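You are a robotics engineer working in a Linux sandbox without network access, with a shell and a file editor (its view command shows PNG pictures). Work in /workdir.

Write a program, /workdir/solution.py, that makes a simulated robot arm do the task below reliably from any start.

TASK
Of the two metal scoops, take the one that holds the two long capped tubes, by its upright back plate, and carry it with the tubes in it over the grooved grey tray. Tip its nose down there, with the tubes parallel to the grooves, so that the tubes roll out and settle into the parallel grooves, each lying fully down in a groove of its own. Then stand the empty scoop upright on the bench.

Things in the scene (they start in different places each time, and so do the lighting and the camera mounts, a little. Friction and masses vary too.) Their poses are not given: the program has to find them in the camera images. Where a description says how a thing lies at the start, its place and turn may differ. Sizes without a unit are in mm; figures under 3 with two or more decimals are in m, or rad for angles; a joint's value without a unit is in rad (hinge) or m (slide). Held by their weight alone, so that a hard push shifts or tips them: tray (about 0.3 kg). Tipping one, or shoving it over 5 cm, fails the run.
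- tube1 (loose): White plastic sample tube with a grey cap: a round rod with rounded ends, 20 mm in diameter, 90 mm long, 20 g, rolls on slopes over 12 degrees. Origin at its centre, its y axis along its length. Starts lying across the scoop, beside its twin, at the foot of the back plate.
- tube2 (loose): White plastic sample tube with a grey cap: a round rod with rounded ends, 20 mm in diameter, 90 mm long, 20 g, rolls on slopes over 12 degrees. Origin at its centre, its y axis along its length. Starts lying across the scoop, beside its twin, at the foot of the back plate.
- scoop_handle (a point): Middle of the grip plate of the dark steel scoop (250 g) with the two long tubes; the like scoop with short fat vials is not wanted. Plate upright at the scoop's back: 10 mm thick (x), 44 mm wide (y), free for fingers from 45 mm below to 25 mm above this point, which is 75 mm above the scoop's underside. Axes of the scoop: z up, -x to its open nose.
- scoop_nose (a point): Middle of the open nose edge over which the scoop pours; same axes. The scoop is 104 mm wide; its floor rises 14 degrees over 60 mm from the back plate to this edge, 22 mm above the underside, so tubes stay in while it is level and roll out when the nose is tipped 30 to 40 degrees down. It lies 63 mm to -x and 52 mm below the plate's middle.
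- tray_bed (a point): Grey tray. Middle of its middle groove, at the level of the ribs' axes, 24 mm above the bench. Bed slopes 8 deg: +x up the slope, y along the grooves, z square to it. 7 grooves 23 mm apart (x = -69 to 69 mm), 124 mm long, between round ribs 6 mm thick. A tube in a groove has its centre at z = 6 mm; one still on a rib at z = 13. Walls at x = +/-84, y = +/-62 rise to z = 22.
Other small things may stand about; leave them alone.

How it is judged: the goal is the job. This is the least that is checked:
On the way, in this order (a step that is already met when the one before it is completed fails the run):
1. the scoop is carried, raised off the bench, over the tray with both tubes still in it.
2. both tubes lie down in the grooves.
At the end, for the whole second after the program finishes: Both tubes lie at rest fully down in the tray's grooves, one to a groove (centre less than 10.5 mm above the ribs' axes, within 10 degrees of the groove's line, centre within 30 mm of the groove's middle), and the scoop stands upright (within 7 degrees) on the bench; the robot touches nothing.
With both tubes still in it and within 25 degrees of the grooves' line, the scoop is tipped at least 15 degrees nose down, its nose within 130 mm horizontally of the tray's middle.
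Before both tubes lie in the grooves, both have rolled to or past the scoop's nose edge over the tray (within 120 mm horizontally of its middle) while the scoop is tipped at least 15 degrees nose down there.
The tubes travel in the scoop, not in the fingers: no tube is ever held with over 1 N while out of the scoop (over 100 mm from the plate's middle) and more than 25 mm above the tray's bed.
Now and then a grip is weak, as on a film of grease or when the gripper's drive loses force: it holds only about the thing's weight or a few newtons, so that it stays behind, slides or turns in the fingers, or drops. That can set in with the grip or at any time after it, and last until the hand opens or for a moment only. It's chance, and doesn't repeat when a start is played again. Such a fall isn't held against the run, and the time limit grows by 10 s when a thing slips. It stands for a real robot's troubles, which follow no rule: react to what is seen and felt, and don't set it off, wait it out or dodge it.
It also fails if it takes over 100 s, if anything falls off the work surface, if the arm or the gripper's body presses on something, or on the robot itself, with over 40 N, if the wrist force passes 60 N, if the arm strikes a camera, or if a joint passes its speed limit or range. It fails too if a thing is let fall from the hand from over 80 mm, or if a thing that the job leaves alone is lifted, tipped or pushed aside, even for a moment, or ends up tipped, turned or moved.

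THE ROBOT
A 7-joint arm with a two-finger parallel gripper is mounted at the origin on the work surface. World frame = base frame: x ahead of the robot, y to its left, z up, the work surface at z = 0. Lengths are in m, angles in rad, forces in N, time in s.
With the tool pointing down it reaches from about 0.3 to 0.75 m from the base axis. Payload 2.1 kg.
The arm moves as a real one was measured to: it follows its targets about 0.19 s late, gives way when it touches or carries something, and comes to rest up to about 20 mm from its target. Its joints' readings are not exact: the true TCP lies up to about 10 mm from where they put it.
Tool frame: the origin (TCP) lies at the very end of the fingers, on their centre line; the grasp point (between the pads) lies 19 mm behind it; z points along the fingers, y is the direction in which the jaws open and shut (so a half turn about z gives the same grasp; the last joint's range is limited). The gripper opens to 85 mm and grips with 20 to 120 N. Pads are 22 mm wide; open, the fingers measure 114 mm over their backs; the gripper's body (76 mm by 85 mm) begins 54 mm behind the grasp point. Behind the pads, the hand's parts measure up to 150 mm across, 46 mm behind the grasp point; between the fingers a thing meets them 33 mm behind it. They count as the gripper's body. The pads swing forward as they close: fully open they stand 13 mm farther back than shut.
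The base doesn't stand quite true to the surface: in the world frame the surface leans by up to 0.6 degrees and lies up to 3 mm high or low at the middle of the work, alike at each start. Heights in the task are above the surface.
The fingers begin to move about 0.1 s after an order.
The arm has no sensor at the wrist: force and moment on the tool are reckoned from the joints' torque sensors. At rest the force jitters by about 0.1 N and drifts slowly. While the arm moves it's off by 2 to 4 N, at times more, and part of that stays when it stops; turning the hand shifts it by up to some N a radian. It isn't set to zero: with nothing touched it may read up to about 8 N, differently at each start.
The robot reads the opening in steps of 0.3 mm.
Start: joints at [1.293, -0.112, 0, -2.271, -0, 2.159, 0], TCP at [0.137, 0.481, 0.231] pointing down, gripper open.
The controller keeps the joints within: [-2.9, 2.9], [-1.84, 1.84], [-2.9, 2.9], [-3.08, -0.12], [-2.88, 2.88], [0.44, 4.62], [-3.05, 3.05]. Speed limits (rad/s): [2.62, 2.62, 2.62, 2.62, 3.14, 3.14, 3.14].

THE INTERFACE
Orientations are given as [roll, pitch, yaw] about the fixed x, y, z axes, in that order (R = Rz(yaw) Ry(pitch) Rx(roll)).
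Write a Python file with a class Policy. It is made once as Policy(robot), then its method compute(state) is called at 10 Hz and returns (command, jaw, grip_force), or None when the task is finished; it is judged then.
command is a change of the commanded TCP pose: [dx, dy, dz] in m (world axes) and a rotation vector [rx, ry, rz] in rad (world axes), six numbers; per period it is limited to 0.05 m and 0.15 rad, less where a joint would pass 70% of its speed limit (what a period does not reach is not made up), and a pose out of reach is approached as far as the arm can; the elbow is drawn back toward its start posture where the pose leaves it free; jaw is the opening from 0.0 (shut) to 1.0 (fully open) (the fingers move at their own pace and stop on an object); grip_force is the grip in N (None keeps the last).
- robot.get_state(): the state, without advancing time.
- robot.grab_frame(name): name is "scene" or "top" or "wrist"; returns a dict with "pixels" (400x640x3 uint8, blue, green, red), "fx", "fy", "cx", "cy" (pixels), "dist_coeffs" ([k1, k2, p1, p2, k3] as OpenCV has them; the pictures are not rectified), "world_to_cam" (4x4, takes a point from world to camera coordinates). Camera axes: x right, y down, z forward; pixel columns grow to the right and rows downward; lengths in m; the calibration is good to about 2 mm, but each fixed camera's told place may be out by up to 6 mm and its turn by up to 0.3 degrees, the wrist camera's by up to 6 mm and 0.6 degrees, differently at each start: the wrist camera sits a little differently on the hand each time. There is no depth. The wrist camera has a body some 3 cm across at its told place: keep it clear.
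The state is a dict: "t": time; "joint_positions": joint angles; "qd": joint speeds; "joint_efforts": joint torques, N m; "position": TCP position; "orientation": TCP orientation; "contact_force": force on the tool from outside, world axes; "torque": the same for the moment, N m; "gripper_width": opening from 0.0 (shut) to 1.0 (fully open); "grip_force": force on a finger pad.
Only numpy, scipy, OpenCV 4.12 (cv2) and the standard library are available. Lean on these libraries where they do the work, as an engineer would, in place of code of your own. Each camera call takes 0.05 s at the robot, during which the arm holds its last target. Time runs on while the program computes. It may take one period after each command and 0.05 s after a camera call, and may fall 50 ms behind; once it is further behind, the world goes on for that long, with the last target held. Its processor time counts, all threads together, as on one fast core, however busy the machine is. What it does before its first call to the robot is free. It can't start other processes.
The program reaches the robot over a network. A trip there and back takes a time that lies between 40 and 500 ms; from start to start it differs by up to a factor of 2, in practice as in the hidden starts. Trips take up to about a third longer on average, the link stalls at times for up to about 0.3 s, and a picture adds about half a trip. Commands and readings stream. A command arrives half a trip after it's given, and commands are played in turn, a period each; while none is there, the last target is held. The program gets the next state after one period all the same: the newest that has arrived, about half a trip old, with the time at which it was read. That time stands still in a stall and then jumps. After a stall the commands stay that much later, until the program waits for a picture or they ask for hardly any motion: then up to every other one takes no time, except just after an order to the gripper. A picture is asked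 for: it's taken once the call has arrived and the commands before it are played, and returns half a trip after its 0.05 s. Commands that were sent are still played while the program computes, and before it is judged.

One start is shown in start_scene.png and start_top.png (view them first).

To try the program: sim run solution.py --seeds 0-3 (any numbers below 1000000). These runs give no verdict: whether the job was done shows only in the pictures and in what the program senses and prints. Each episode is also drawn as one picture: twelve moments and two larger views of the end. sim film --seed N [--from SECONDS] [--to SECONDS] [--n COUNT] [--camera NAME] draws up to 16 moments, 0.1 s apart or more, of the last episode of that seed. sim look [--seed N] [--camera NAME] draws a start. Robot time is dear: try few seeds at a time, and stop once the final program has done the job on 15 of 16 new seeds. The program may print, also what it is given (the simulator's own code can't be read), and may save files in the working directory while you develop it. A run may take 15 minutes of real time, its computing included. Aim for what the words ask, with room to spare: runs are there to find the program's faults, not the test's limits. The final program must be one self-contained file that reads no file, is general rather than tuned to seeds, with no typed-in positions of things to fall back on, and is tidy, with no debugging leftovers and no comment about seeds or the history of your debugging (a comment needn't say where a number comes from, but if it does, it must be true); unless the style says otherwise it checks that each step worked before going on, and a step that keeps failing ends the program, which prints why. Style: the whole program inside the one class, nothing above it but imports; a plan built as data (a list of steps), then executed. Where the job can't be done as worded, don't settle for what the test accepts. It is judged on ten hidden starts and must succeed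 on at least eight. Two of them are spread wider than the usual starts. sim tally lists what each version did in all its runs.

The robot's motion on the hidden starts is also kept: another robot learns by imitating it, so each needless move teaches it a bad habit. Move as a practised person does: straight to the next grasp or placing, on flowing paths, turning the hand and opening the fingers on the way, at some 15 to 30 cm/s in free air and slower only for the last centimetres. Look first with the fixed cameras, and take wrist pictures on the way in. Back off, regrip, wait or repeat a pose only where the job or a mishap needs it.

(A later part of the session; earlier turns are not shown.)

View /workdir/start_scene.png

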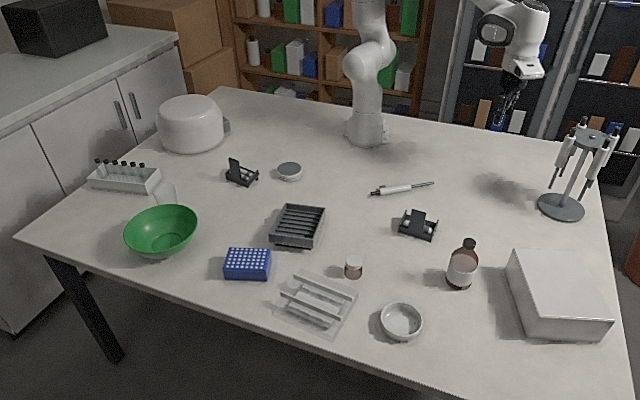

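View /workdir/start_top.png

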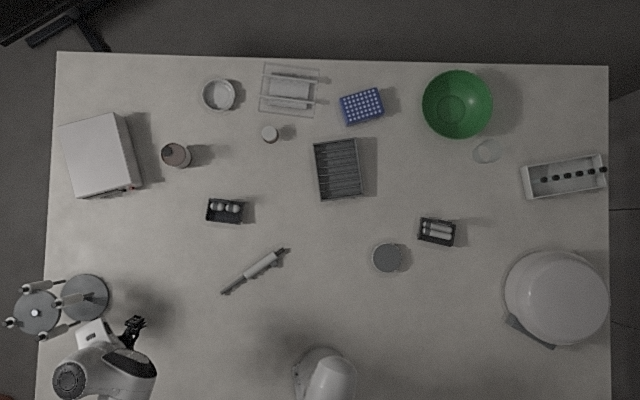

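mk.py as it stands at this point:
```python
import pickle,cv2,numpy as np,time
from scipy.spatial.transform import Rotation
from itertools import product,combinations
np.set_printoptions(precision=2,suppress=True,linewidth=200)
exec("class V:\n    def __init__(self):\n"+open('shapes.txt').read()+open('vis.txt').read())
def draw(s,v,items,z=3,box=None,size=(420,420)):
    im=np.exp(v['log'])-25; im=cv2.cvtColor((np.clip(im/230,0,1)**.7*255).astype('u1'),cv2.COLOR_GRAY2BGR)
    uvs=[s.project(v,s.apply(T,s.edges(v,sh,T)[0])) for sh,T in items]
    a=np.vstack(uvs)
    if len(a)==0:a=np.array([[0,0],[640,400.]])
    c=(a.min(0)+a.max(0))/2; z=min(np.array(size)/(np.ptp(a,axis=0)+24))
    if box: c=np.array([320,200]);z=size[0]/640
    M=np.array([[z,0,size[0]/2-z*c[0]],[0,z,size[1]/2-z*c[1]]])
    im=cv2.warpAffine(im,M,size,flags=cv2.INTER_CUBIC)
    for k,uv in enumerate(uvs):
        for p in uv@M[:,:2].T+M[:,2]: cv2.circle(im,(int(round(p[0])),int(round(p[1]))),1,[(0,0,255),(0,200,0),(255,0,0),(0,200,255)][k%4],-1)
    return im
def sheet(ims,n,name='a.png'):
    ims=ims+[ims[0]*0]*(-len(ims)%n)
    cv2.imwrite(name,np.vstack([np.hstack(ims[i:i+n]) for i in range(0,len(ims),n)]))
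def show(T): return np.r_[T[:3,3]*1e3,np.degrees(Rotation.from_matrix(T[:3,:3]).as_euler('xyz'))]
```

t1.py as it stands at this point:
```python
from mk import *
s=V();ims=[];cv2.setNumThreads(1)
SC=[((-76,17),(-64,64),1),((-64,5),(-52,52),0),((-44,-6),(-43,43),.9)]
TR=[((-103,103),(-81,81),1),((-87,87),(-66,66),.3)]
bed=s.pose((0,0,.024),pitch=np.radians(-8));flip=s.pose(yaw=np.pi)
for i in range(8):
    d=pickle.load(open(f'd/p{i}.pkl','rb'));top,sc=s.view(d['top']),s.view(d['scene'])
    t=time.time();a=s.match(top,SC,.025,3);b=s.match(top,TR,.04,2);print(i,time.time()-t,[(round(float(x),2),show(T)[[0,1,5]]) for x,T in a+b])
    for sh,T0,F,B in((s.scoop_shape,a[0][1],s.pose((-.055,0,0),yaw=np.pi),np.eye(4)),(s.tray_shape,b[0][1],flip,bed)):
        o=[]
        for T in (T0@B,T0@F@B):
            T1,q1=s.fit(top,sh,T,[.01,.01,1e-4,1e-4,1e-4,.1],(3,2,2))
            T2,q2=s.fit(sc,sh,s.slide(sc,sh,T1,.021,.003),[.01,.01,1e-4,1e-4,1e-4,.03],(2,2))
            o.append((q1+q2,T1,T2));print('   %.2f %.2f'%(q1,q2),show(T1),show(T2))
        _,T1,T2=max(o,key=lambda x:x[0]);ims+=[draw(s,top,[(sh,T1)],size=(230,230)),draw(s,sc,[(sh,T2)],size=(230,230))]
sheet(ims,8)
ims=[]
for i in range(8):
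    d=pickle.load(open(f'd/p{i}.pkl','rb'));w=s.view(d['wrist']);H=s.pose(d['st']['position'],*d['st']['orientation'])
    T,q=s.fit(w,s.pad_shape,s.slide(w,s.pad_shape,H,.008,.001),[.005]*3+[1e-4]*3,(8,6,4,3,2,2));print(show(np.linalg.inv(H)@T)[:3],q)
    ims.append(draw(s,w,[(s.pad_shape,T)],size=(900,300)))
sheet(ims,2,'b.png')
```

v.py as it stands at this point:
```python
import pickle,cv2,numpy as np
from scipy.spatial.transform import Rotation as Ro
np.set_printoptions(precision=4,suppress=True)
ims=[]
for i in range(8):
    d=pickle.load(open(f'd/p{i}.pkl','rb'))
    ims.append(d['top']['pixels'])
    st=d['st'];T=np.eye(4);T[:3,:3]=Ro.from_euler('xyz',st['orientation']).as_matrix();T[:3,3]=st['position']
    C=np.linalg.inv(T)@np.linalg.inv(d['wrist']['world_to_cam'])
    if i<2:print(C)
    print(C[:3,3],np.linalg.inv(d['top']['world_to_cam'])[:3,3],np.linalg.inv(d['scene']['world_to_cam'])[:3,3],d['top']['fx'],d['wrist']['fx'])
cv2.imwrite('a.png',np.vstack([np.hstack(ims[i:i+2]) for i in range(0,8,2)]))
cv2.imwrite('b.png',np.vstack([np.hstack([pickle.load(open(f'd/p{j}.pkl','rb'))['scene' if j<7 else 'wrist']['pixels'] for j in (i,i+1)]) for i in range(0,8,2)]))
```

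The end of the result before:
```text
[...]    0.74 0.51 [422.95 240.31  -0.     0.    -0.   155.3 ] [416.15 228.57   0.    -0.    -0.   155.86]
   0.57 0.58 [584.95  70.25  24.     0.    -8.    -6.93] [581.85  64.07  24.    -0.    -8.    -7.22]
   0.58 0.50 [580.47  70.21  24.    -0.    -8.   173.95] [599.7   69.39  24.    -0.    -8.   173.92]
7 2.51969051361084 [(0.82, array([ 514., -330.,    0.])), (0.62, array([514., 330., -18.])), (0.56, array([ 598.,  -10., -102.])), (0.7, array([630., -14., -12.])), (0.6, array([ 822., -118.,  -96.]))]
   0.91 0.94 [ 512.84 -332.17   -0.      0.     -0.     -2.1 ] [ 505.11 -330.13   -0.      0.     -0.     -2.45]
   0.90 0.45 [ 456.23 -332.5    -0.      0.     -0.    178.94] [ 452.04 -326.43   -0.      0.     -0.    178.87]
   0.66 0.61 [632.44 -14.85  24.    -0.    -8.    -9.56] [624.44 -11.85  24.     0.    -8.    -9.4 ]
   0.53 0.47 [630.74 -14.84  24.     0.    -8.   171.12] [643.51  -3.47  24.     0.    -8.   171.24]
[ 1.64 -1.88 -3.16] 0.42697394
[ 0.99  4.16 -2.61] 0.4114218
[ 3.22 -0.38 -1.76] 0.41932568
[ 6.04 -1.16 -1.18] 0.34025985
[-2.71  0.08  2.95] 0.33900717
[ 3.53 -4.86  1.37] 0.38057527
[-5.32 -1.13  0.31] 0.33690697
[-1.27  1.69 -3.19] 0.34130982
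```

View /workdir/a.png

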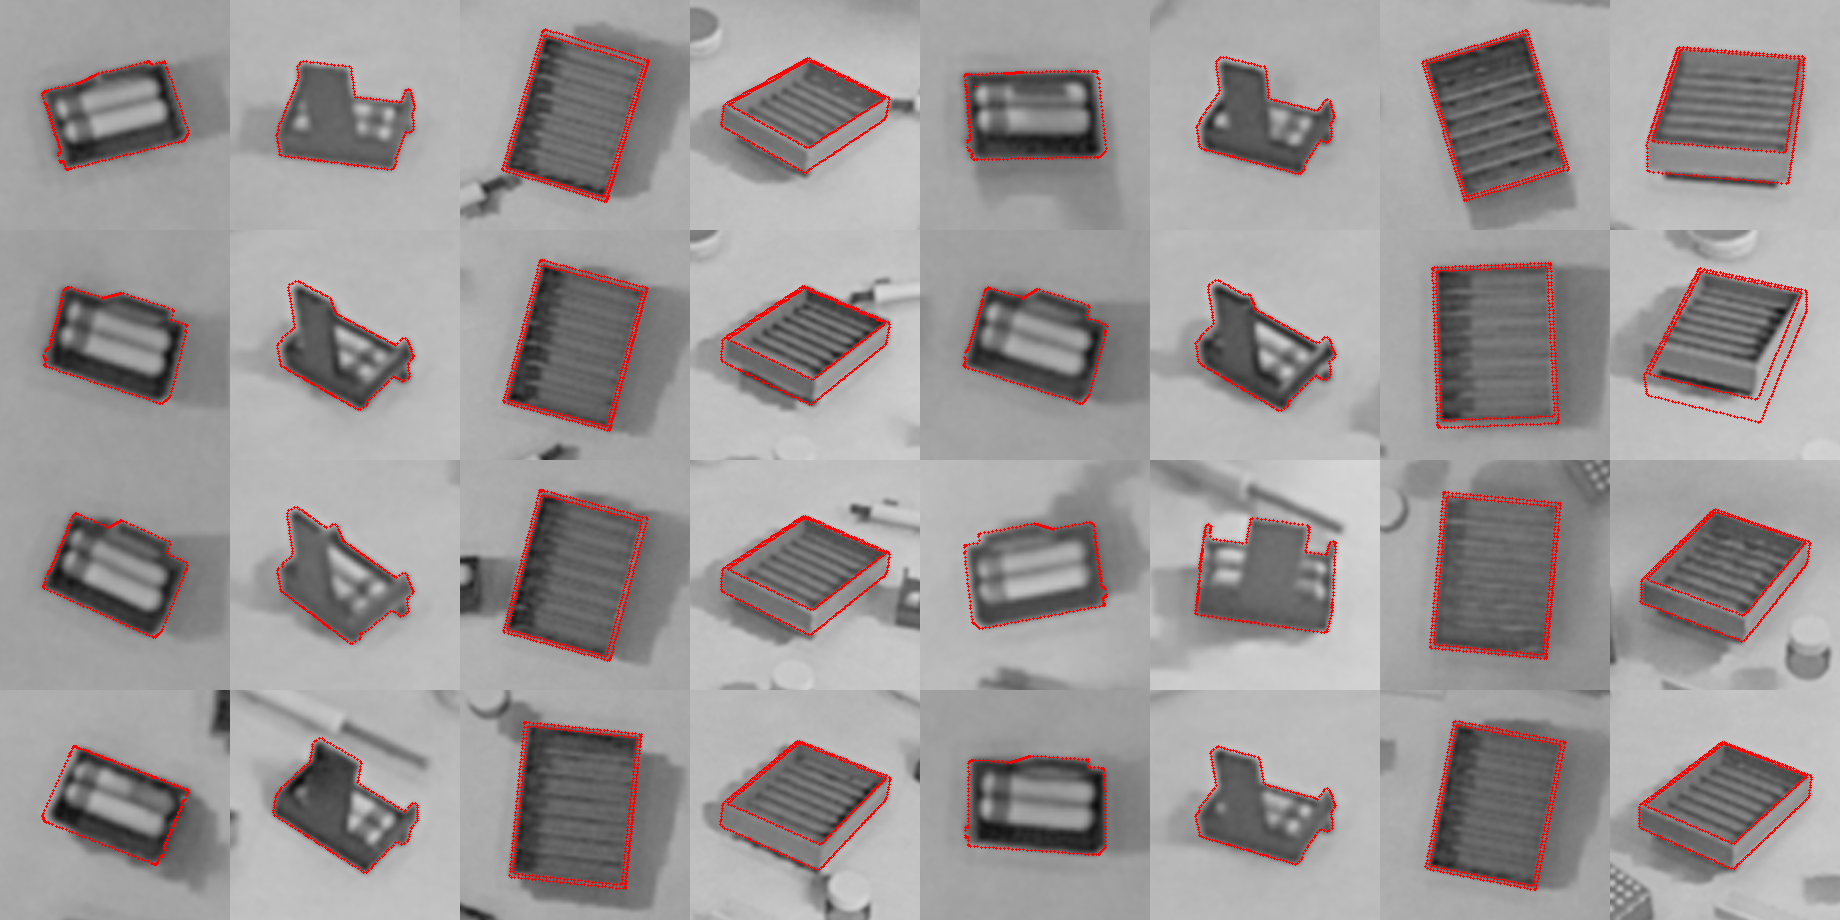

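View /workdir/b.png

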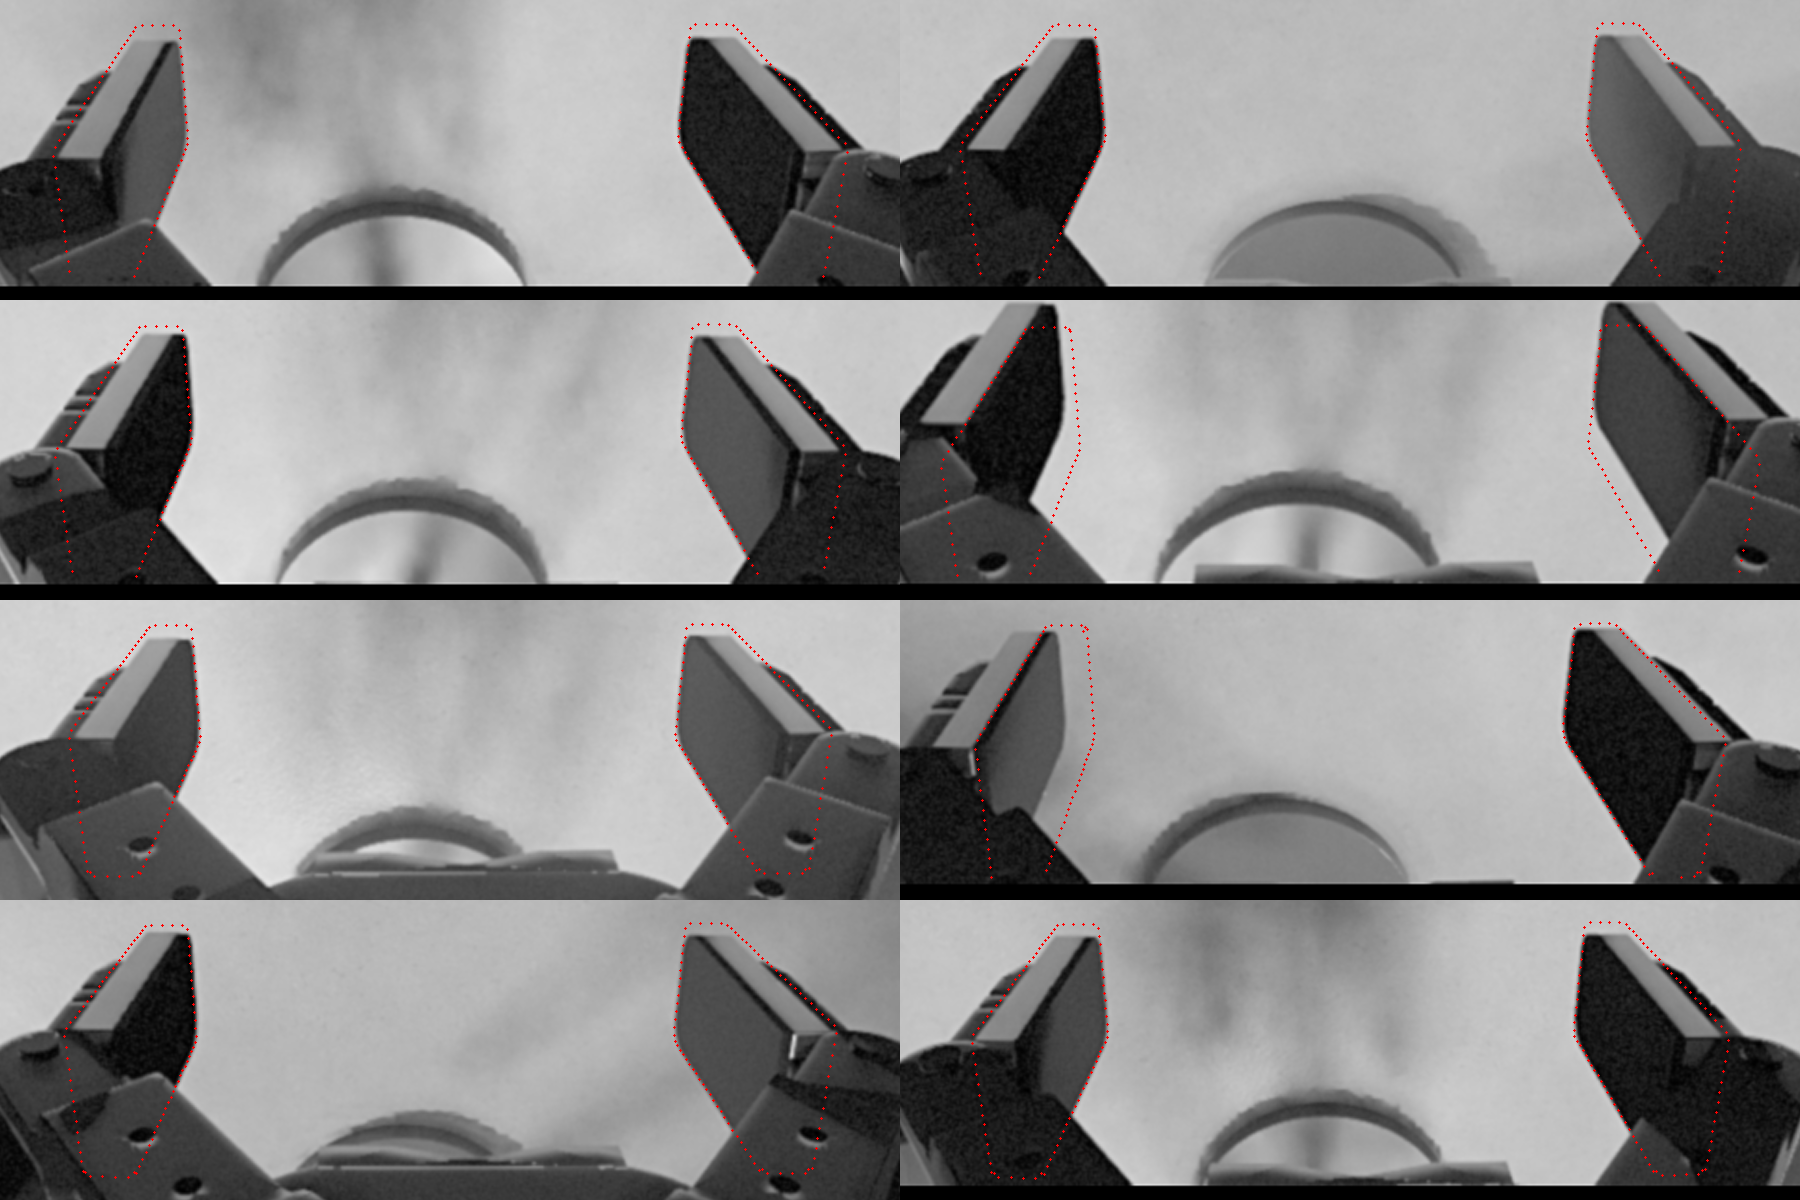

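```bash
cd /workdir; cat > geo2.py <<'E'
from mk import *
from scipy.optimize import least_squares
s=V()
log,fr=pickle.load(open('d/explore.pkl','rb'))
def pts(g):
    X,Y,x,y,b,fx,fy,fx2=g
    return dict(a=(X,-Y,22),b=(-X,-Y,22),ai=(x,-y,22),bi=(-x,-y,22),ab=(X,-Y,b),bb=(-X,-Y,b),c=(-X,Y,22),ci=(-x,y,22),
      **{f'r{k}':(80.5-23*k,62,0) for k in range(8)})
obs={3:dict(a=(318,214),b=(1261,219),ai=(350,238),bi=(1236,239),r1=(547,806),r2=(651,797),r3=(753,790),r4=(851,781),r5=(946,772),r6=(1037,763),r7=(1126,755)),
5:dict(a=(330,369),b=(1273,238),ai=(370,383),bi=(1245,258),ab=(333,253),bb=(1198,150),c=(1090,600),ci=(1082,593),r0=(495,645),r1=(579,629),r2=(663,613),r3=(745,597),r4=(823,582),r5=(899,567),r6=(971,553),r7=(1043,540))}
def res(x):
    p=pts(x[:8]);r=[x[12:]/3,[(x[3]-62)*1]]
    for k,(i,o) in enumerate(obs.items()):
        T=s.pose(x[8:11]/1e3,pitch=np.radians(-8),yaw=x[11]);T=s.moved(T,x[12+6*k:18+6*k]*np.r_[[1e-3]*3,[.003]*3]);v=s.view(fr[i])
        for n,uv in o.items(): r.append((s.project(v,s.apply(T,np.array([p[n]])/1e3))[0]-((np.array(uv)+.5)/2.5-.5))*2)
    return np.concatenate(r)
r=least_squares(res,np.r_[88,66,84,62,-10,0,0,0,445,75,24,-.3,np.zeros(12)]);print(r.x,r.fun)
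E
python3 geo2.py
```

```text
[   87.81    65.23    82.9     61.06    -8.31   385.28  3253.47 -2433.87   449.67    70.34    32.81    -0.28     4.85     1.88     0.29     1.27    -5.94     0.96    -4.85    -1.88    -0.28     1.78
    -2.16    -0.96] [ 1.62  0.63  0.1   0.42 -1.98  0.32 -1.62 -0.63 -0.09  0.59 -0.72 -0.32 -0.94  0.43  0.25  0.15 -1.41  0.35  0.81  0.79 -0.33  0.33 -0.23  0.08  0.35 -0.75 -0.73 -0.69 -0.25 -0.68  0.22  0.01  0.72
 -0.27  0.47  1.3   0.37  0.21  0.22 -0.73 -0.13 -0.86 -0.07 -0.21 -0.18  0.17  0.08  2.37 -0.1  -0.32  1.83 -0.31  0.22  0.64 -0.12 -0.16 -0.18 -1.16  0.06 -0.83 -0.19 -0.79 -0.11  0.53 -0.49 -0.06
 -1.34]
```

```bash
cd /workdir; python3 - <<'E'
s=open('vis.txt').read()
s=s[:s.index('    def match(')]
s=s.replace("""        start, prior = T, np.diag(1 / np.square(spread))
""","""        axes = np.kron(np.eye(2), self.pose(yaw=self.heading(T))[:3, :3])
        start, prior = T, axes @ np.diag(1 / np.square(spread)) @ axes.T
""").replace("along and about the world's axes.","along and about its level axes (ahead, left, up).")
s=s.replace("""        blocks.append""","""        blocks.append""")
s=s.replace("def solid(self, boxes, lines=(), step=4.0):","def solid(self, boxes=(), lines=(), step=4.0):")
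s+='''    def stencil(self, patches, turn):
        """Spectra, by heading, of a flat pattern: (x range, y range, shade) in mm, the first being the bench."""
        u, v = np.meshgrid(*(np.fft.fftfreq(n, 1 / n) * self.CELL * 1000 for n in self.MAP_SIZE), indexing="ij")
        spectra = []
        for yaw in np.radians(np.arange(0, turn, 7.5)):
            x, y = u * np.cos(yaw) + v * np.sin(yaw), v * np.cos(yaw) - u * np.sin(yaw)
            covers = [np.clip(np.min([x - x0, x1 - x, y - y0, y1 - y], 0) / 5 + 0.5, 0, 1)
                      for (x0, x1), (y0, y1), _ in patches]
            pattern, mask = np.zeros(u.shape), covers[0] / covers[0].sum()
            for cover, (_, _, shade) in zip(covers, patches):
                pattern += cover * (shade - pattern)
            pattern -= mask * pattern.sum()
            pattern /= np.sqrt((pattern ** 2).sum() * covers[0].sum())
            spectra.append((yaw, cv2.dft(pattern.astype(np.float32)), cv2.dft(mask.astype(np.float32))))
        return spectra

    def match(self, top, stencil, height, count):
        """The best few (score, pose) of a pattern over the bench within reach, seen from above."""
        xs, ys = (start + self.CELL * np.arange(n) for start, n in zip(self.MAP_CORNER, self.MAP_SIZE))
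        grid = np.stack(np.meshgrid(xs, ys, [height], indexing="ij"), -1)[:, :, 0]
        plan = self.sample(top["log"], self.project(top, grid))
        plan -= plan.mean()
        plain, squared = cv2.dft(plan), cv2.dft(plan ** 2)
        scores = []
        for _, pattern, mask in stencil:
            overlap, mean, power = (cv2.idft(cv2.mulSpectrums(a, b, 0, conjB=True), flags=cv2.DFT_SCALE)
                                    for a, b in ((plain, pattern), (plain, mask), (squared, mask)))
            scores.append(overlap / np.sqrt(power - mean ** 2 + 0.01))
        turn, score = np.argmax(scores, 0), np.max(scores, 0)
        radius = np.hypot(grid[..., 0], grid[..., 1])
        score[(radius < self.REACH[0]) | (radius > self.REACH[1] + 0.02)] = -1
        found = []
        for _ in range(count):
            i, j = np.unravel_index(score.argmax(), score.shape)
            found.append((float(score[i, j]), self.pose((xs[i], ys[j], 0), yaw=stencil[turn[i, j]][0])))
            cv2.circle(score, (int(j), int(i)), 16, -1, -1)
        return found
'''
open('vis.txt','w').write(s)
s=open('shapes.txt').read()
s=s[:s.index('        self.tray_shape')]+'''        walls = ((-88.5, 88.5), (-66, 66), (-9, 22))
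        self.tray_shape = self.solid([walls, ((66, 80), (-50, 50), (-34, -9))])
        self.rim_shape = self.solid([walls], [
            line for s in (-1, 1) for line in (((84.5 * s, -62, 22), (84.5 * s, 62, 22), (-s, 0, 0)),
                                               ((-84, 62 * s, 22), (84, 62 * s, 22), (0, -s, 0)))])
        self.pad_shape = self.solid(lines=[
            line for s in (-1, 1) for line in (((11, 42.5 * s, -36), (11, 42.5 * s, -16), (0, s, 0)),
                                               ((-7, 42.5 * s, -13), (8, 42.5 * s, -13), (0, s, 0)),
                                               ((-9, 43 * s, -13), (-9, 48 * s, -13), (1, 0, 0)))], step=1)
        self.scoop_stencil = self.stencil(
            [((-76, 17), (-64, 64), 1), ((-64, 5), (-52, 52), 0), ((-44, -6), (-43, 43), 0.9)], 360)
        self.tray_stencil = self.stencil([((-103, 103), (-81, 81), 1), ((-87, 87), (-66, 66), 0)], 180)
'''
open('shapes.txt','w').write(s)
s=open('mk.py').read().replace('class V:\\n','class V:\\n    CELL=.005;MAP_SIZE=(160,288);MAP_CORNER=(.1,-.72);REACH=(.3,.75)\\n');open('mk.py','w').write(s)
s=open('t1.py').read().replace('top,SC','top,s.scoop_stencil').replace('top,TR','top,s.tray_stencil').replace("s.slide(w,s.pad_shape,H,.008,.001),[.005]*3+[1e-4]*3,(8,6,4,3,2,2)","s.slide(w,s.pad_shape,H,.008,.001),[.005]*3+[1e-4]*3,(10,6,4,3,2,2)").replace('(900,300)','(700,200)')
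open('t1.py','w').write(s)
E
python3 t1.py
```

View /workdir/a.png

View /workdir/b.png

```text
0 0.20461463928222656 [(0.81, array([ 565., -305.,   15.])), (0.63, array([585., 335., -15.])), (0.55, array([ 420.,   85., -105.])), (0.61, array([450.,  75., 165.])), (0.46, array([560. , 310. ,  82.5]))]
   0.87 0.92 [ 566.16 -305.66   -0.      0.     -0.     13.88] [ 550.96 -308.41   -0.      0.     -0.     13.79]
   0.85 0.54 [ 510.16 -319.59   -0.      0.      0.   -165.09] [ 499.4  -320.38   -0.      0.      0.   -164.99]
   0.39 0.39 [454.82  70.7   24.     0.    -8.   164.25] [459.35  78.14  24.    -0.    -8.   164.33]
   0.34 0.56 [445.14  73.57  24.     0.    -8.   -17.2 ] [433.53  71.78  24.     0.    -8.   -16.95]
1 0.16458415985107422 [(0.78, array([ 420., -300.,    0.])), (0.54, array([ 315., -305.,  180.])), (0.47, array([ 605.,   40., -165.])), (0.81, array([585.,  20.,  15.])), (0.48, array([455. , 325. ,   7.5]))]
   0.89 0.95 [ 421.93 -304.1    -0.      0.     -0.     -0.01] [ 435.26 -309.88   -0.      0.     -0.     -0.24]
   0.83 0.53 [ 364.84 -303.56   -0.     -0.     -0.   -179.47] [ 382.41 -307.58   -0.     -0.     -0.   -179.52]
   0.72 0.66 [583.17  18.13  24.     0.    -8.    14.55] [598.99  14.65  24.    -0.    -8.    15.16]
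   0.76 0.53 [ 581.22   18.05   24.     -0.     -8.   -164.81] [ 583.5     8.07   24.     -0.     -8.   -165.04]
2 0.14655327796936035 [(0.81, array([ 505., -305.,  -15.])), (0.64, array([590. , 330. , -37.5])), (0.54, array([ 465.,   85., -105.])), (0.71, array([500.,  80., 165.])), (0.58, array([765., -85., 120.]))]
   0.90 0.92 [ 505.66 -307.1    -0.      0.     -0.    -14.66] [ 503.55 -297.68   -0.     -0.     -0.    -14.89]
   0.76 0.49 [ 450.5  -291.72   -0.      0.      0.    165.18] [ 452.41 -281.06   -0.      0.     -0.    164.92]
   0.49 0.43 [501.66  82.67  24.    -0.    -8.   166.52] [478.85  73.94  24.    -0.    -8.   166.72]
   0.50 0.58 [503.49  82.28  24.     0.    -8.   -13.74] [498.41  83.15  24.     0.    -8.   -13.5 ]
3 0.12224125862121582 [(0.75, array([ 585., -255.,  -15.])), (0.64, array([505., 310.,   0.])), (0.51, array([470., -20., -90.])), (0.64, array([505., -15.,   0.])), (0.45, array([160., 505.,  90.]))]
   0.92 0.93 [ 582.47 -255.85   -0.      0.     -0.    -15.58] [ 584.43 -252.29   -0.      0.     -0.    -15.64]
   0.69 0.50 [ 527.09 -241.3    -0.      0.      0.    165.11] [ 533.96 -234.61   -0.      0.     -0.    164.85]
   0.51 0.52 [502.9  -20.31  24.    -0.    -8.     2.42] [513.52 -30.3   24.     0.    -8.     2.79]
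   0.49 0.40 [ 502.35  -19.88   24.     -0.     -8.   -177.13] [ 495.91  -26.13   24.     -0.     -8.   -176.95]
4 0.14935970306396484 [(0.78, array([ 530. , -240. ,  -22.5])), (0.6, array([530. , 265. ,   7.5])), (0.54, array([ 430. , -200. ,  157.5])), (0.69, array([515.,  90., 165.])), (0.44, array([ 760., -110.,  120.]))]
   0.86 0.89 [ 528.85 -243.11   -0.      0.     -0.    -23.16] [ 527.8  -247.11   -0.      0.     -0.    -23.36]
   0.71 0.40 [ 476.75 -220.36   -0.      0.      0.    156.39] [ 479.66 -224.32    0.      0.     -0.    156.4 ]
   0.57 0.46 [516.4   86.55  24.    -0.    -8.   166.56] [533.92  95.39  24.     0.    -8.   166.42]
   0.58 0.54 [517.98  86.23  24.     0.    -8.   -15.11] [510.19  88.25  24.     0.    -8.   -14.74]
5 0.14219880104064941 [(0.74, array([525. , 305. ,   7.5])), (0.6, array([ 525. , -285. ,   37.5])), (0.5, array([ 420.,  280., -165.])), (0.7, array([605. ,  40. , 172.5])), (0.5, array([360. , 570. , 142.5]))]
   0.82 0.83 [525.87 308.45  -0.    -0.    -0.    10.17] [525.31 307.18  -0.     0.    -0.    10.87]
   0.75 0.66 [ 469.    298.46   -0.     -0.     -0.   -170.88] [ 472.85  299.02   -0.     -0.     -0.   -170.78]
   0.38 0.33 [603.11  39.02  24.    -0.    -8.   173.93] [603.23  41.3   24.    -0.    -8.   173.89]
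   0.39 0.63 [604.98  36.9   24.     0.    -8.    -6.08] [617.08  41.61  24.     0.    -8.    -5.36]
6 0.1536421775817871 [(0.81, array([475. , 215. , -22.5])), (0.6, array([ 475., -265.,  -15.])), (0.55, array([615. ,  65. , -97.5])), (0.7, array([585. ,  70. , 172.5])), (0.47, array([475., 605., 105.]))]
   0.81 0.97 [474.35 219.24  -0.    -0.     0.   -21.92] [465.27 208.    -0.    -0.     0.   -21.97]
   0.73 0.54 [422.56 239.83  -0.     0.    -0.   156.76] [416.17 228.43  -0.    -0.    -0.   157.14]
   0.41 0.41 [588.09  66.46  24.    -0.    -8.   173.01] [569.89  56.77  24.    -0.    -8.   173.16]
   0.47 0.56 [580.61  67.3   24.     0.    -8.    -7.83] [582.86  64.22  24.     0.    -8.    -7.71]
7 0.14745020866394043 [(0.82, array([ 515., -330.,    0.])), (0.63, array([515., 330., -15.])), (0.57, array([600. , -10. , -97.5])), (0.72, array([630. , -15. , 172.5])), (0.47, array([160., 515.,  90.]))]
   0.91 0.94 [ 512.98 -332.5    -0.      0.     -0.     -1.87] [ 505.03 -329.85   -0.     -0.     -0.     -2.18]
   0.90 0.45 [ 456.25 -332.47   -0.      0.     -0.    178.92] [ 452.19 -326.5    -0.      0.     -0.    178.88]
   0.56 0.44 [633.86 -19.13  24.    -0.    -8.   171.24] [648.67  -2.72  24.    -0.    -8.   171.19]
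   0.51 0.63 [627.53 -18.16  24.     0.    -8.    -9.51] [627.28 -11.04  24.     0.    -8.    -9.23]
[ 1.81 -1.88 -3.15] 0.93975735
[ 1.12  4.16 -2.64] 0.9688077
[ 3.2  -0.48 -1.07] 0.96134347
[-1.66 -0.05 -4.33] 0.9733912
[-2.49  0.03  2.88] 0.9216448
[-1.   -1.8  -5.91] 0.9565834
[-5.11 -1.26  0.63] 0.88223237
[-1.2   1.68 -3.22] 0.9851425
```

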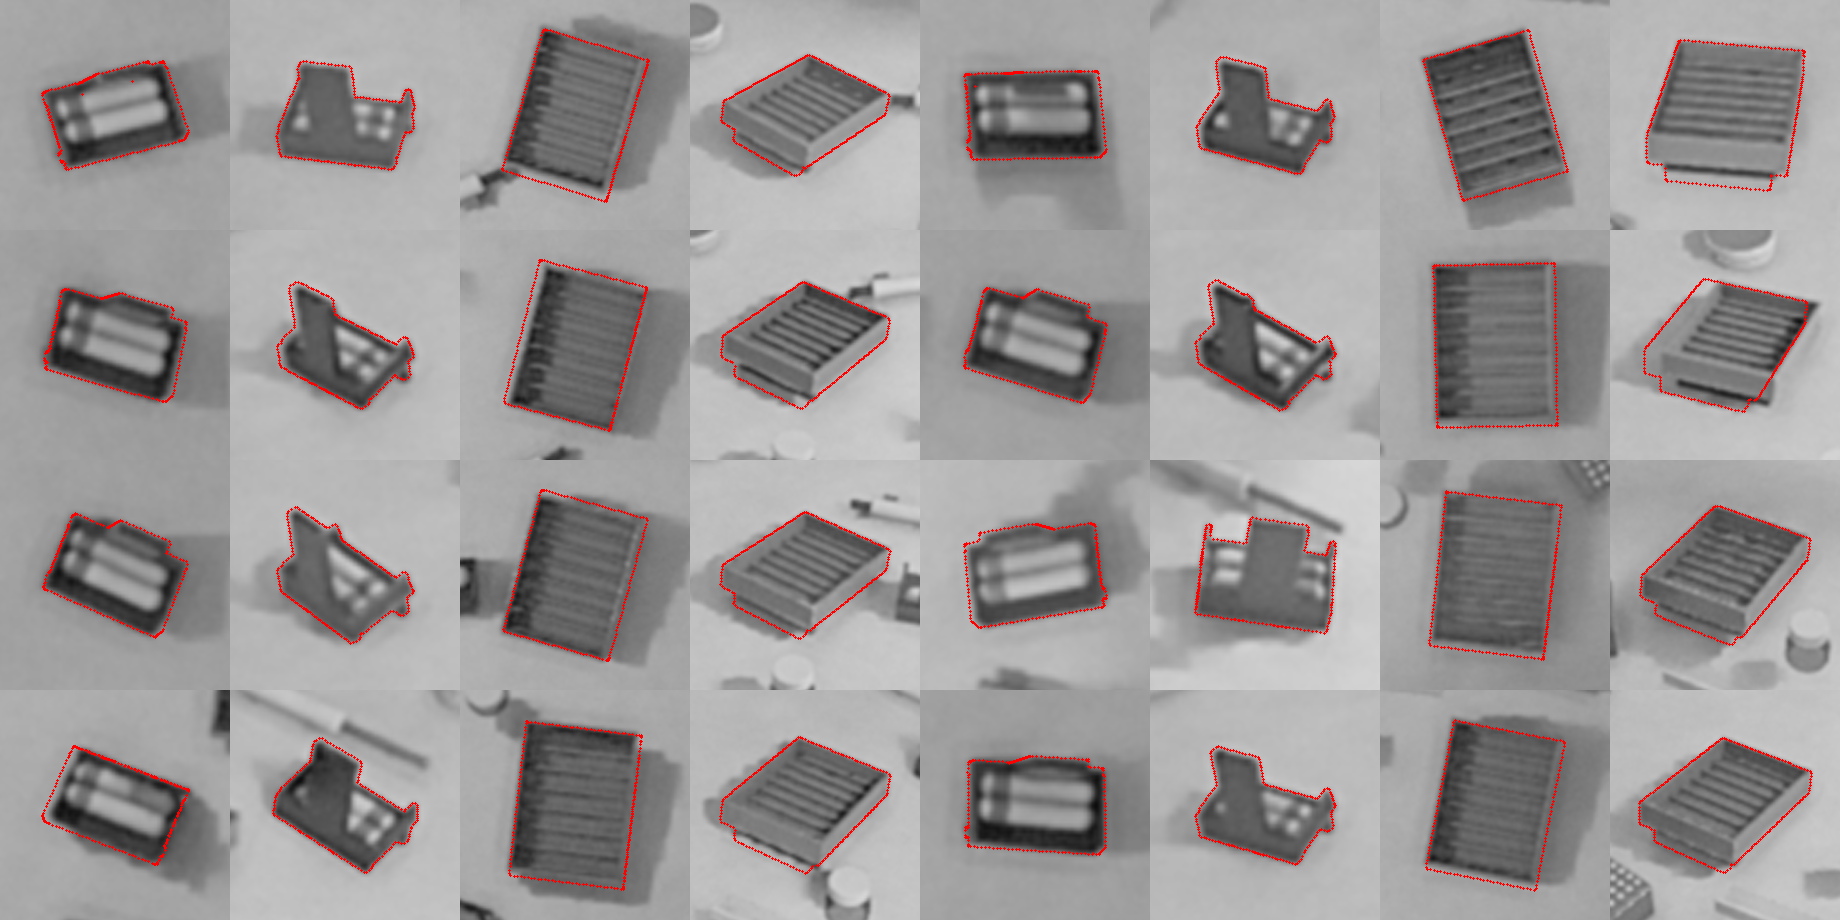

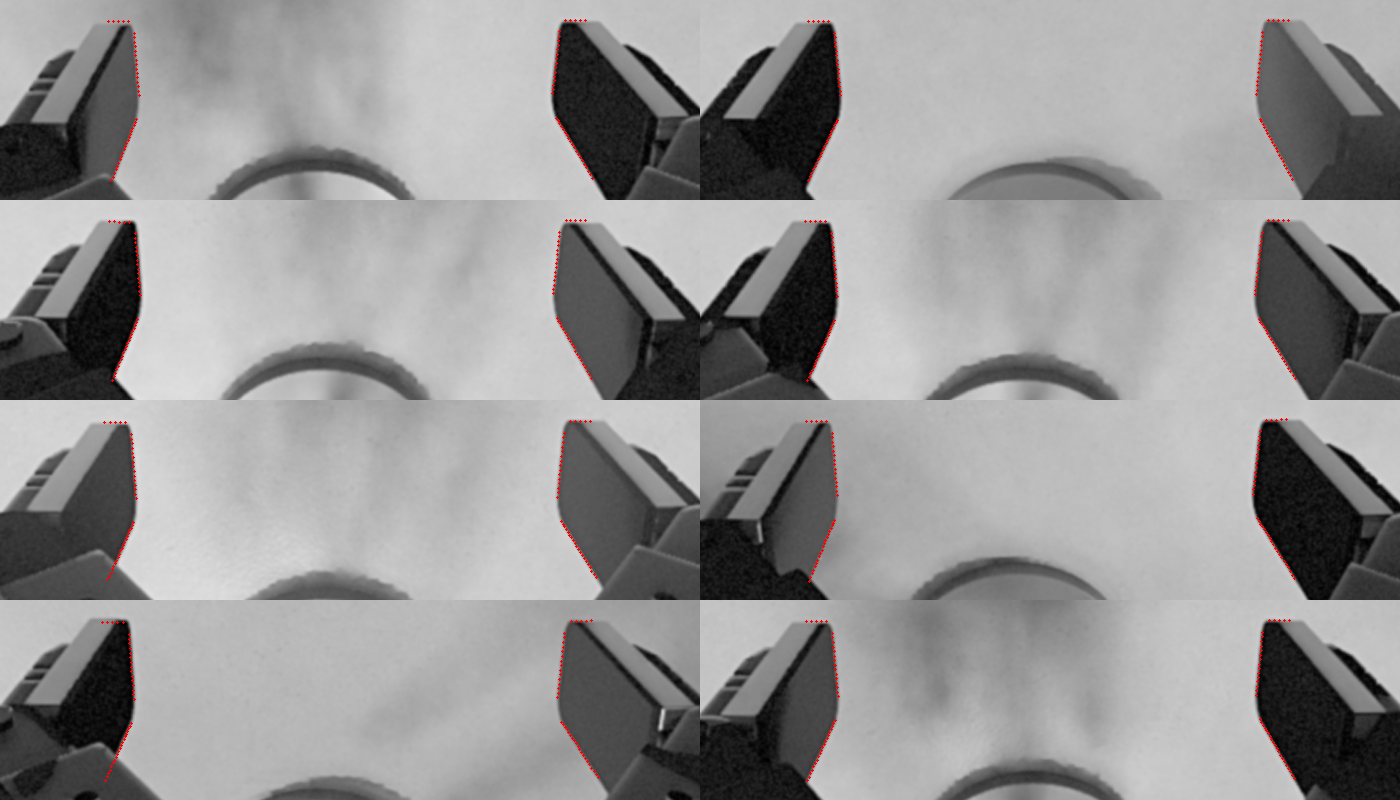

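```bash
cd /workdir; python3 - <<'E'
s=open('vis.txt').read()
s=s.replace('''        grey = cv2.cvtColor(frame["pixels"], cv2.COLOR_BGR2GRAY).astype(np.float32)
''','''        grey = cv2.GaussianBlur(cv2.cvtColor(frame["pixels"], cv2.COLOR_BGR2GRAY).astype(np.float32), (0, 0), 0.7)
''').replace('''"log": np.log(cv2.GaussianBlur(grey, (0, 0), 0.7) + 25),''','''"grey": grey,
                "log": np.log(grey + 25),''')
s=s.replace('''            rise = (self.sample(view["log"], probes + 0.8 * normal[:, None])
                    - self.sample(view["log"], probes - 0.8 * normal[:, None]))
            best = (rise * np.exp(-0.5 * (offsets / reach) ** 2)).argmax(1)
            miss = offsets[best]
            clear = np.clip(rise[np.arange(len(best)), best] / 0.2, 0, 1) ** 2
''','''            rise = (self.sample(view["grey"], probes + 0.8 * normal[:, None])
                    - self.sample(view["grey"], probes - 0.8 * normal[:, None]))
            miss = offsets[(rise * (1 - 0.3 * (offsets / reach) ** 2)).argmax(1)]
            clear = np.maximum(self.contrast(view, uv + miss[:, None] * normal, normal, 1.2), 0) ** 2
''').replace("(0.3 * reach)","(0.4 + 0.3 * reach)")
open('vis.txt','w').write(s)
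s=open('shapes.txt').read().replace("(66, 80), (-50, 50), (-34, -9)","(52, 62), (-52, 52), (-32, -9)")
open('shapes.txt','w').write(s)
E
python3 t1.py | grep -v "^[0-9]" | awk 'NR>32 || NR%4!=2'
cat > head.txt <<'E'
from collections import deque
from itertools import combinations, product

import cv2
import numpy as np
from scipy.spatial.transform import Rotation


class Policy:
    """Pours the two tubes from their scoop into the grooved tray and stands the scoop back.

    Poses are 4x4 matrices. The scoop's frame lies on its underside, below the plate's middle;
    the tray's frame is the bed's.
    """

    PERIOD = 0.1
    REACH = (0.3, 0.75)
    CELL, MAP_SIZE, MAP_CORNER = 0.005, (160, 288), (0.1, -0.72)

    NOSE = np.array([-0.063, 0.0, 0.022])
    GRIP_POINT = np.array([0.0, 0.0, 0.078])
    PLATE_WIDTH, JAW_SPAN, PAD_DEPTH = 0.044, 0.085, 0.021
    BED_HEIGHT, BED_SLOPE = 0.024, np.radians(8)

    OPEN, GRIP_FORCE = 0.85, 90.0
    LEAN = np.radians(20)
    STANDOFF = 0.075
    CARRY_HEIGHT = 0.08
    POUR_TILT = np.radians(42)

    def __init__(self, robot):
        self.robot = robot
        cv2.setNumThreads(1)
E
cat > body.txt <<'E'
        self.finger_shape = self.solid([
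            box for s in (-1, 1) for box in (((-13, 13), sorted((21 * s, 38 * s)), (-45, 0)),
                                             ((-21, 21), sorted((10 * s, 75 * s)), (-120, -38)))])
        self.state = self.target = self.sent = None
        self.history = deque(maxlen=30)
        self.offset = np.zeros(6)
        self.trim = True
        self.lag = 0.6
        self.jaw = 1.0
        self.mount = np.eye(4)
        self.steps = self.execute()

    def compute(self, state):
        self.state = state
        if self.target is None:
            self.target = self.sent = self.hand()
        target = next(self.steps, None)
        if target is None:
            return None
        self.learn_offset()
        self.target = target
        command = self.between(self.sent, self.moved(target, -self.offset))
        command /= max(1.0, np.linalg.norm(command[:3]) / 0.045, np.linalg.norm(command[3:]) / 0.14)
        self.sent = self.moved(self.sent, command)
        self.history.append((self.state["t"], self.sent))
        return command, self.jaw, self.GRIP_FORCE

    def execute(self):
        for step in (self.survey, self.approach, self.grasp, self.lift, self.carry, self.pour, self.stand):
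            yield from step()

    def survey(self):
        top, scene, wrist = self.look("top"), self.look("scene"), self.look("wrist")
        hand = self.hand()
        seen, _ = self.fit(wrist, self.pad_shape, self.slide(wrist, self.pad_shape, hand, 0.008, 0.001),
                           [0.005] * 3 + [1e-4] * 3, (10, 6, 4, 3, 2))
        self.mount = self.pose(wrist["to_cam"][:3, :3] @ (seen - hand)[:3, 3])
        flat = [0.01, 0.01, 1e-4, 1e-4, 1e-4, 0.1]
        self.scoop, _ = self.fit(top, self.scoop_shape, self.match(top, self.scoop_stencil, 0.025, 1)[0][1], flat, (3, 2, 2))
        place = self.match(top, self.tray_stencil, 0.04, 1)[0][1]
        options = []
        for turn in (0, np.pi):
            T, _ = self.fit(top, self.tray_shape, place @ self.pose((0, 0, self.BED_HEIGHT), 0, -self.BED_SLOPE, turn), flat, (3, 2))
            options.append((self.fit(scene, self.tray_shape, self.slide(scene, self.tray_shape, T, 0.021, 0.003), flat, (2, 2))[1], T))
        self.tray = max(options, key=lambda o: o[0])[1]
        yield self.target

    def grip_pose(self):
        return self.scoop @ self.pose(self.GRIP_POINT, np.pi, self.LEAN) @ self.pose((0, 0, self.PAD_DEPTH))

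    def approach(self):
        self.jaw = self.OPEN
        goal = self.grip_pose() @ self.pose((0, 0, -self.STANDOFF))
        yield from self.glide(goal, [np.r_[goal[:2, 3], self.target[2, 3]]])
        view = self.look("wrist")
        T = self.slide(view, self.scoop_shape, self.scoop, 0.027, 0.003)
        self.scoop, q = self.fit(view, self.scoop_shape, T, [0.01, 0.01, 0.008, 0.01, 0.01, 0.05], (8, 6, 4, 3, 2, 2))

    def grasp(self):
        yield from self.glide(self.grip_pose(), speed=0.12)
        yield from self.settle(0.003)
        self.jaw, self.trim = 0.0, False
        for _ in range(20):
            yield self.target
            if self.state["grip_force"] > 30:
                break
        self.held = np.linalg.inv(self.hand()) @ self.scoop
        self.held[1, 3] = 0
        self.home = self.hand() @ self.held

    def look_at_load(self):
        view = self.look("wrist")
        hand = view["hand"]
        view["screens"] = [(self.finger_shape, hand)]
        T, q = self.fit(view, self.scoop_shape, hand @ self.held, [0.005, 0.002, 0.005, 0.01, 0.1, 0.05], (8, 6, 4, 3, 2, 2))
        self.held = np.linalg.inv(hand) @ T
        view["screens"].append((self.scoop_shape, T))
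        return view

    def holding(self, scoop):
        return scoop @ np.linalg.inv(self.held)

    def lift(self):
        yield from self.glide(self.moved(self.target, [0, 0, self.CARRY_HEIGHT, 0, 0, 0]), speed=0.15)
        self.trim = True
        self.look_at_load()

    def over_tray(self, x, z, tilt):
        """The scoop's pose with its nose at (x, 0, z) on the bed, tipped nose down by tilt."""
        return self.tray @ self.pose((x, 0, z), pitch=self.BED_SLOPE - tilt) @ self.pose(-self.NOSE)

    def carry(self):
        yield from self.glide(self.holding(self.over_tray(0.03, 0.075, 0)), speed=0.2)
        view = self.look_at_load()
        T = self.slide(view, self.rim_shape, self.tray, 0.027, 0.0015)
        self.tray, q = self.fit(view, self.rim_shape, T, [0.01, 0.01, 0.008, 0.01, 0.01, 0.05], (6, 4, 3, 2, 2))

    def pour(self):
        keys = [self.target] + [self.holding(self.over_tray(x, z, np.radians(a))) for x, z, a in
                                ((0.005, 0.042, 18), (0.002, 0.031, 27), (0.01, 0.028, 35), (0.025, 0.028, 42))]
        yield from self.sweep(keys, [0, 1.1, 1.8, 2.4, 3.2])
        yield from self.glide(self.holding(self.over_tray(0.05, 0.07, np.radians(15))), speed=0.12)
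        self.look_at_load()

    def stand(self):
        goal = self.holding(self.home)
        above = goal[:3, 3] + [0, 0, self.CARRY_HEIGHT]
        yield from self.glide(self.moved(goal, [0, 0, 0.015, 0, 0, 0]), [above, above, above], speed=0.22)
        self.trim = False
        yield from self.glide(self.moved(goal, [0, 0, -0.002, 0, 0, 0]), speed=0.04)
        for _ in range(4):
            yield self.target
        self.jaw = self.OPEN
        for _ in range(4):
            yield self.target
        yield from self.glide(self.target @ self.pose((0, 0, -self.STANDOFF)), speed=0.15)
        self.look("wrist")

    # -------------------------------------------------------------------- motion

    def hand(self):
        return self.pose(self.state["position"], *self.state["orientation"])

    def learn_offset(self):
        """Track how far the arm sits from the commands it has had time to follow."""
        if len(self.history) < 8 or not self.trim:
            return
        times = [t for t, _ in self.history]
        errors = np.array([self.between(T, self.hand()) for _, T in self.history])
        ages = np.linspace(-0.12, 0.12, 13)
        errors = np.stack([np.interp(self.state["t"] - self.lag + ages, times, e) for e in errors.T], 1)
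        scale = np.array([1, 1, 1, 0.15, 0.15, 0.15])
        speed = np.linalg.norm((errors[-1] - errors[0]) * scale) / np.ptp(ages)
        error = errors[np.linalg.norm((errors - self.offset) * scale, axis=1).argmin()]
        self.offset += 0.25 / (1 + (speed / 0.1) ** 2) * (error - self.offset)
        self.offset = np.clip(self.offset, -0.03 / scale, 0.03 / scale)

    def glide(self, goal, via=(), speed=0.28):
        """Move along a Bezier curve, turning evenly, easing in and out."""
        start, turn = self.target, self.between(self.target, goal)[3:]
        curve = BPoly(np.array([start[:3, 3], *via, goal[:3, 3]])[:, None], [0, 1])(np.linspace(0, 1, 60))
        arc = np.r_[0, np.cumsum(np.linalg.norm(np.diff(curve, axis=0), axis=1) + 1e-9)]
        cruise = max(arc[-1] / speed, np.linalg.norm(turn) / 0.7)
        ramp = np.hanning(int(np.clip(10 * cruise, 2, 6)) + 2)[1:-1]
        pace = np.convolve(np.ones(max(2, int(np.ceil(cruise / self.PERIOD)))), ramp)
        for share in np.cumsum(pace) / pace.sum():
            place = np.array([np.interp(share * arc[-1], arc, c) for c in curve.T])
            yield self.moved(start, np.r_[place - start[:3, 3], share * turn])

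    def sweep(self, keys, times):
        spline = CubicSpline(times, [self.between(keys[0], T) for T in keys], bc_type="clamped")
        for t in np.arange(self.PERIOD, times[-1] + 1e-6, self.PERIOD):
            yield self.moved(keys[0], spline(t))

    def settle(self, tolerance):
        for _ in range(20):
            if np.linalg.norm(self.between(self.hand(), self.target)[:3]) < tolerance:
                return
            yield self.target

    def look(self, name):
        before = self.state["t"]
        frame = self.robot.grab_frame(name)
        self.state = self.robot.get_state()
        if name != "wrist":
            if name == "scene":
                self.lag = (self.state["t"] - before - 0.05) / 1.5 + 0.35
            return self.view(frame)
        if not self.history:
            self.cam_to_hand = frame["world_to_cam"] @ self.hand()
        view = self.view(frame, self.mount)
        view["hand"] = np.linalg.inv(frame["world_to_cam"]) @ self.cam_to_hand
        return view

E
sed -i 's/^from scipy.spatial/from scipy.interpolate import BPoly, CubicSpline\nfrom scipy.spatial/' head.txt
cat head.txt shapes.txt body.txt vis.txt > solution.py
cat > devtail.txt <<'E'

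import pickle, time, hashlib
Base = Policy
class Policy(Base):
    def __init__(s, robot):
        s.L=[]; s.F=[]; s.fits=[]; s.id=None
        class R:
            def get_state(_): return robot.get_state()
            def grab_frame(_, n):
                f=robot.grab_frame(n); s.F.append((n,len(s.L),f)); return f
        Base.__init__(s,R())
    def fit(s,view,shape,T,*a,**k):
        r=Base.fit(s,view,shape,T,*a,**k)
        name=[k for k,v in vars(s).items() if v is shape]
        s.fits.append((view.get('fi'),name[0] if name else '?',T,r[0],r[1],view['to_cam'],view.get('hand')))
        return r
    def look(s,*a,**k):
        v=Base.look(s,*a,**k); v['fi']=len(s.F)-1; return v
    def compute(s,st):
        try: r=Base.compute(s,st)
        except Exception:
            import traceback; print(traceback.format_exc()); r=None
        g=s.steps.gi_yieldfrom; names=[]
        while g is not None and hasattr(g,'gi_code'): names.append(g.gi_code.co_name); g=g.gi_yieldfrom
        s.L.append(dict(st=s.state,target=s.target,sent=s.sent,off=s.offset.copy(),jaw=s.jaw,step='/'.join(names),lag=s.lag,held=getattr(s,'held',None),tray=getattr(s,'tray',None)))
        if r is None:
            i='%05d'%(int(abs(s.F[0][2]['world_to_cam'][0,3])*1e9)%100000)
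            pickle.dump((s.L,s.F,s.fits),open(f'd/r{i}.pkl','wb')); print('LOG',i)
        return r
E
cat > run.sh <<'E'
cat solution.py devtail.txt > dev.py; sim run dev.py --seeds $1 | tee -a runs.log
E
cat > an.py <<'E'
import sys,re
from mk import *
from solution import Policy
s=Policy(None)
def load(seed):
    t=open('runs.log').read(); i=re.findall(r'seed %d: .*?LOG (\d+)'%seed,t,re.S)[-1]
    return pickle.load(open(f'd/r{i}.pkl','rb'))
if __name__=='__main__':
  ims=[]
  for seed in map(int,sys.argv[2:]):
    L,F,fits=load(seed);print('seed',seed,'lag',L[-1]['lag'])
    if 't' in sys.argv[1]:
      np.set_printoptions(precision=1)
      for i,l in enumerate(L):
        st=l['st'];H=s.pose(st['position'],*st['orientation']);k=np.r_[[1e3]*3,[57.3]*3]
        x=show(np.linalg.inv(l['tray'])@H@l['held']@s.pose(s.NOSE)) if l['held'] is not None and l['step'][:4] in('pour','carr') else s.between(l['target'],H)*k
        print(i,'%.2f'%st['t'],l['step'],x,(l['off']*k)[:3],st['contact_force'],'w%.1f g%.0f'%(st['gripper_width']*85,st['grip_force']),st['joint_positions'] if 'q' in sys.argv[1] else '')
    for fi,(n,k,f) in enumerate(F):
        if n!='wrist' or k==0: continue
        v=s.view(f);items=[]
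        for j,name,T0,T,q,tc,hand in fits:
            if j==fi:
                v['to_cam']=tc;items.append((getattr(s,name),T));print(' ',L[k-1]['step'],name,'%.2f'%q,show(T),'inhand',show(np.linalg.inv(hand)@T))
        ims.append(draw(s,v,items or [(s.pad_shape,np.eye(4))],box=1,size=(640,400)))
  if ims: sheet(ims,3)
E
sh run.sh 0; python3 an.py tq 0
```

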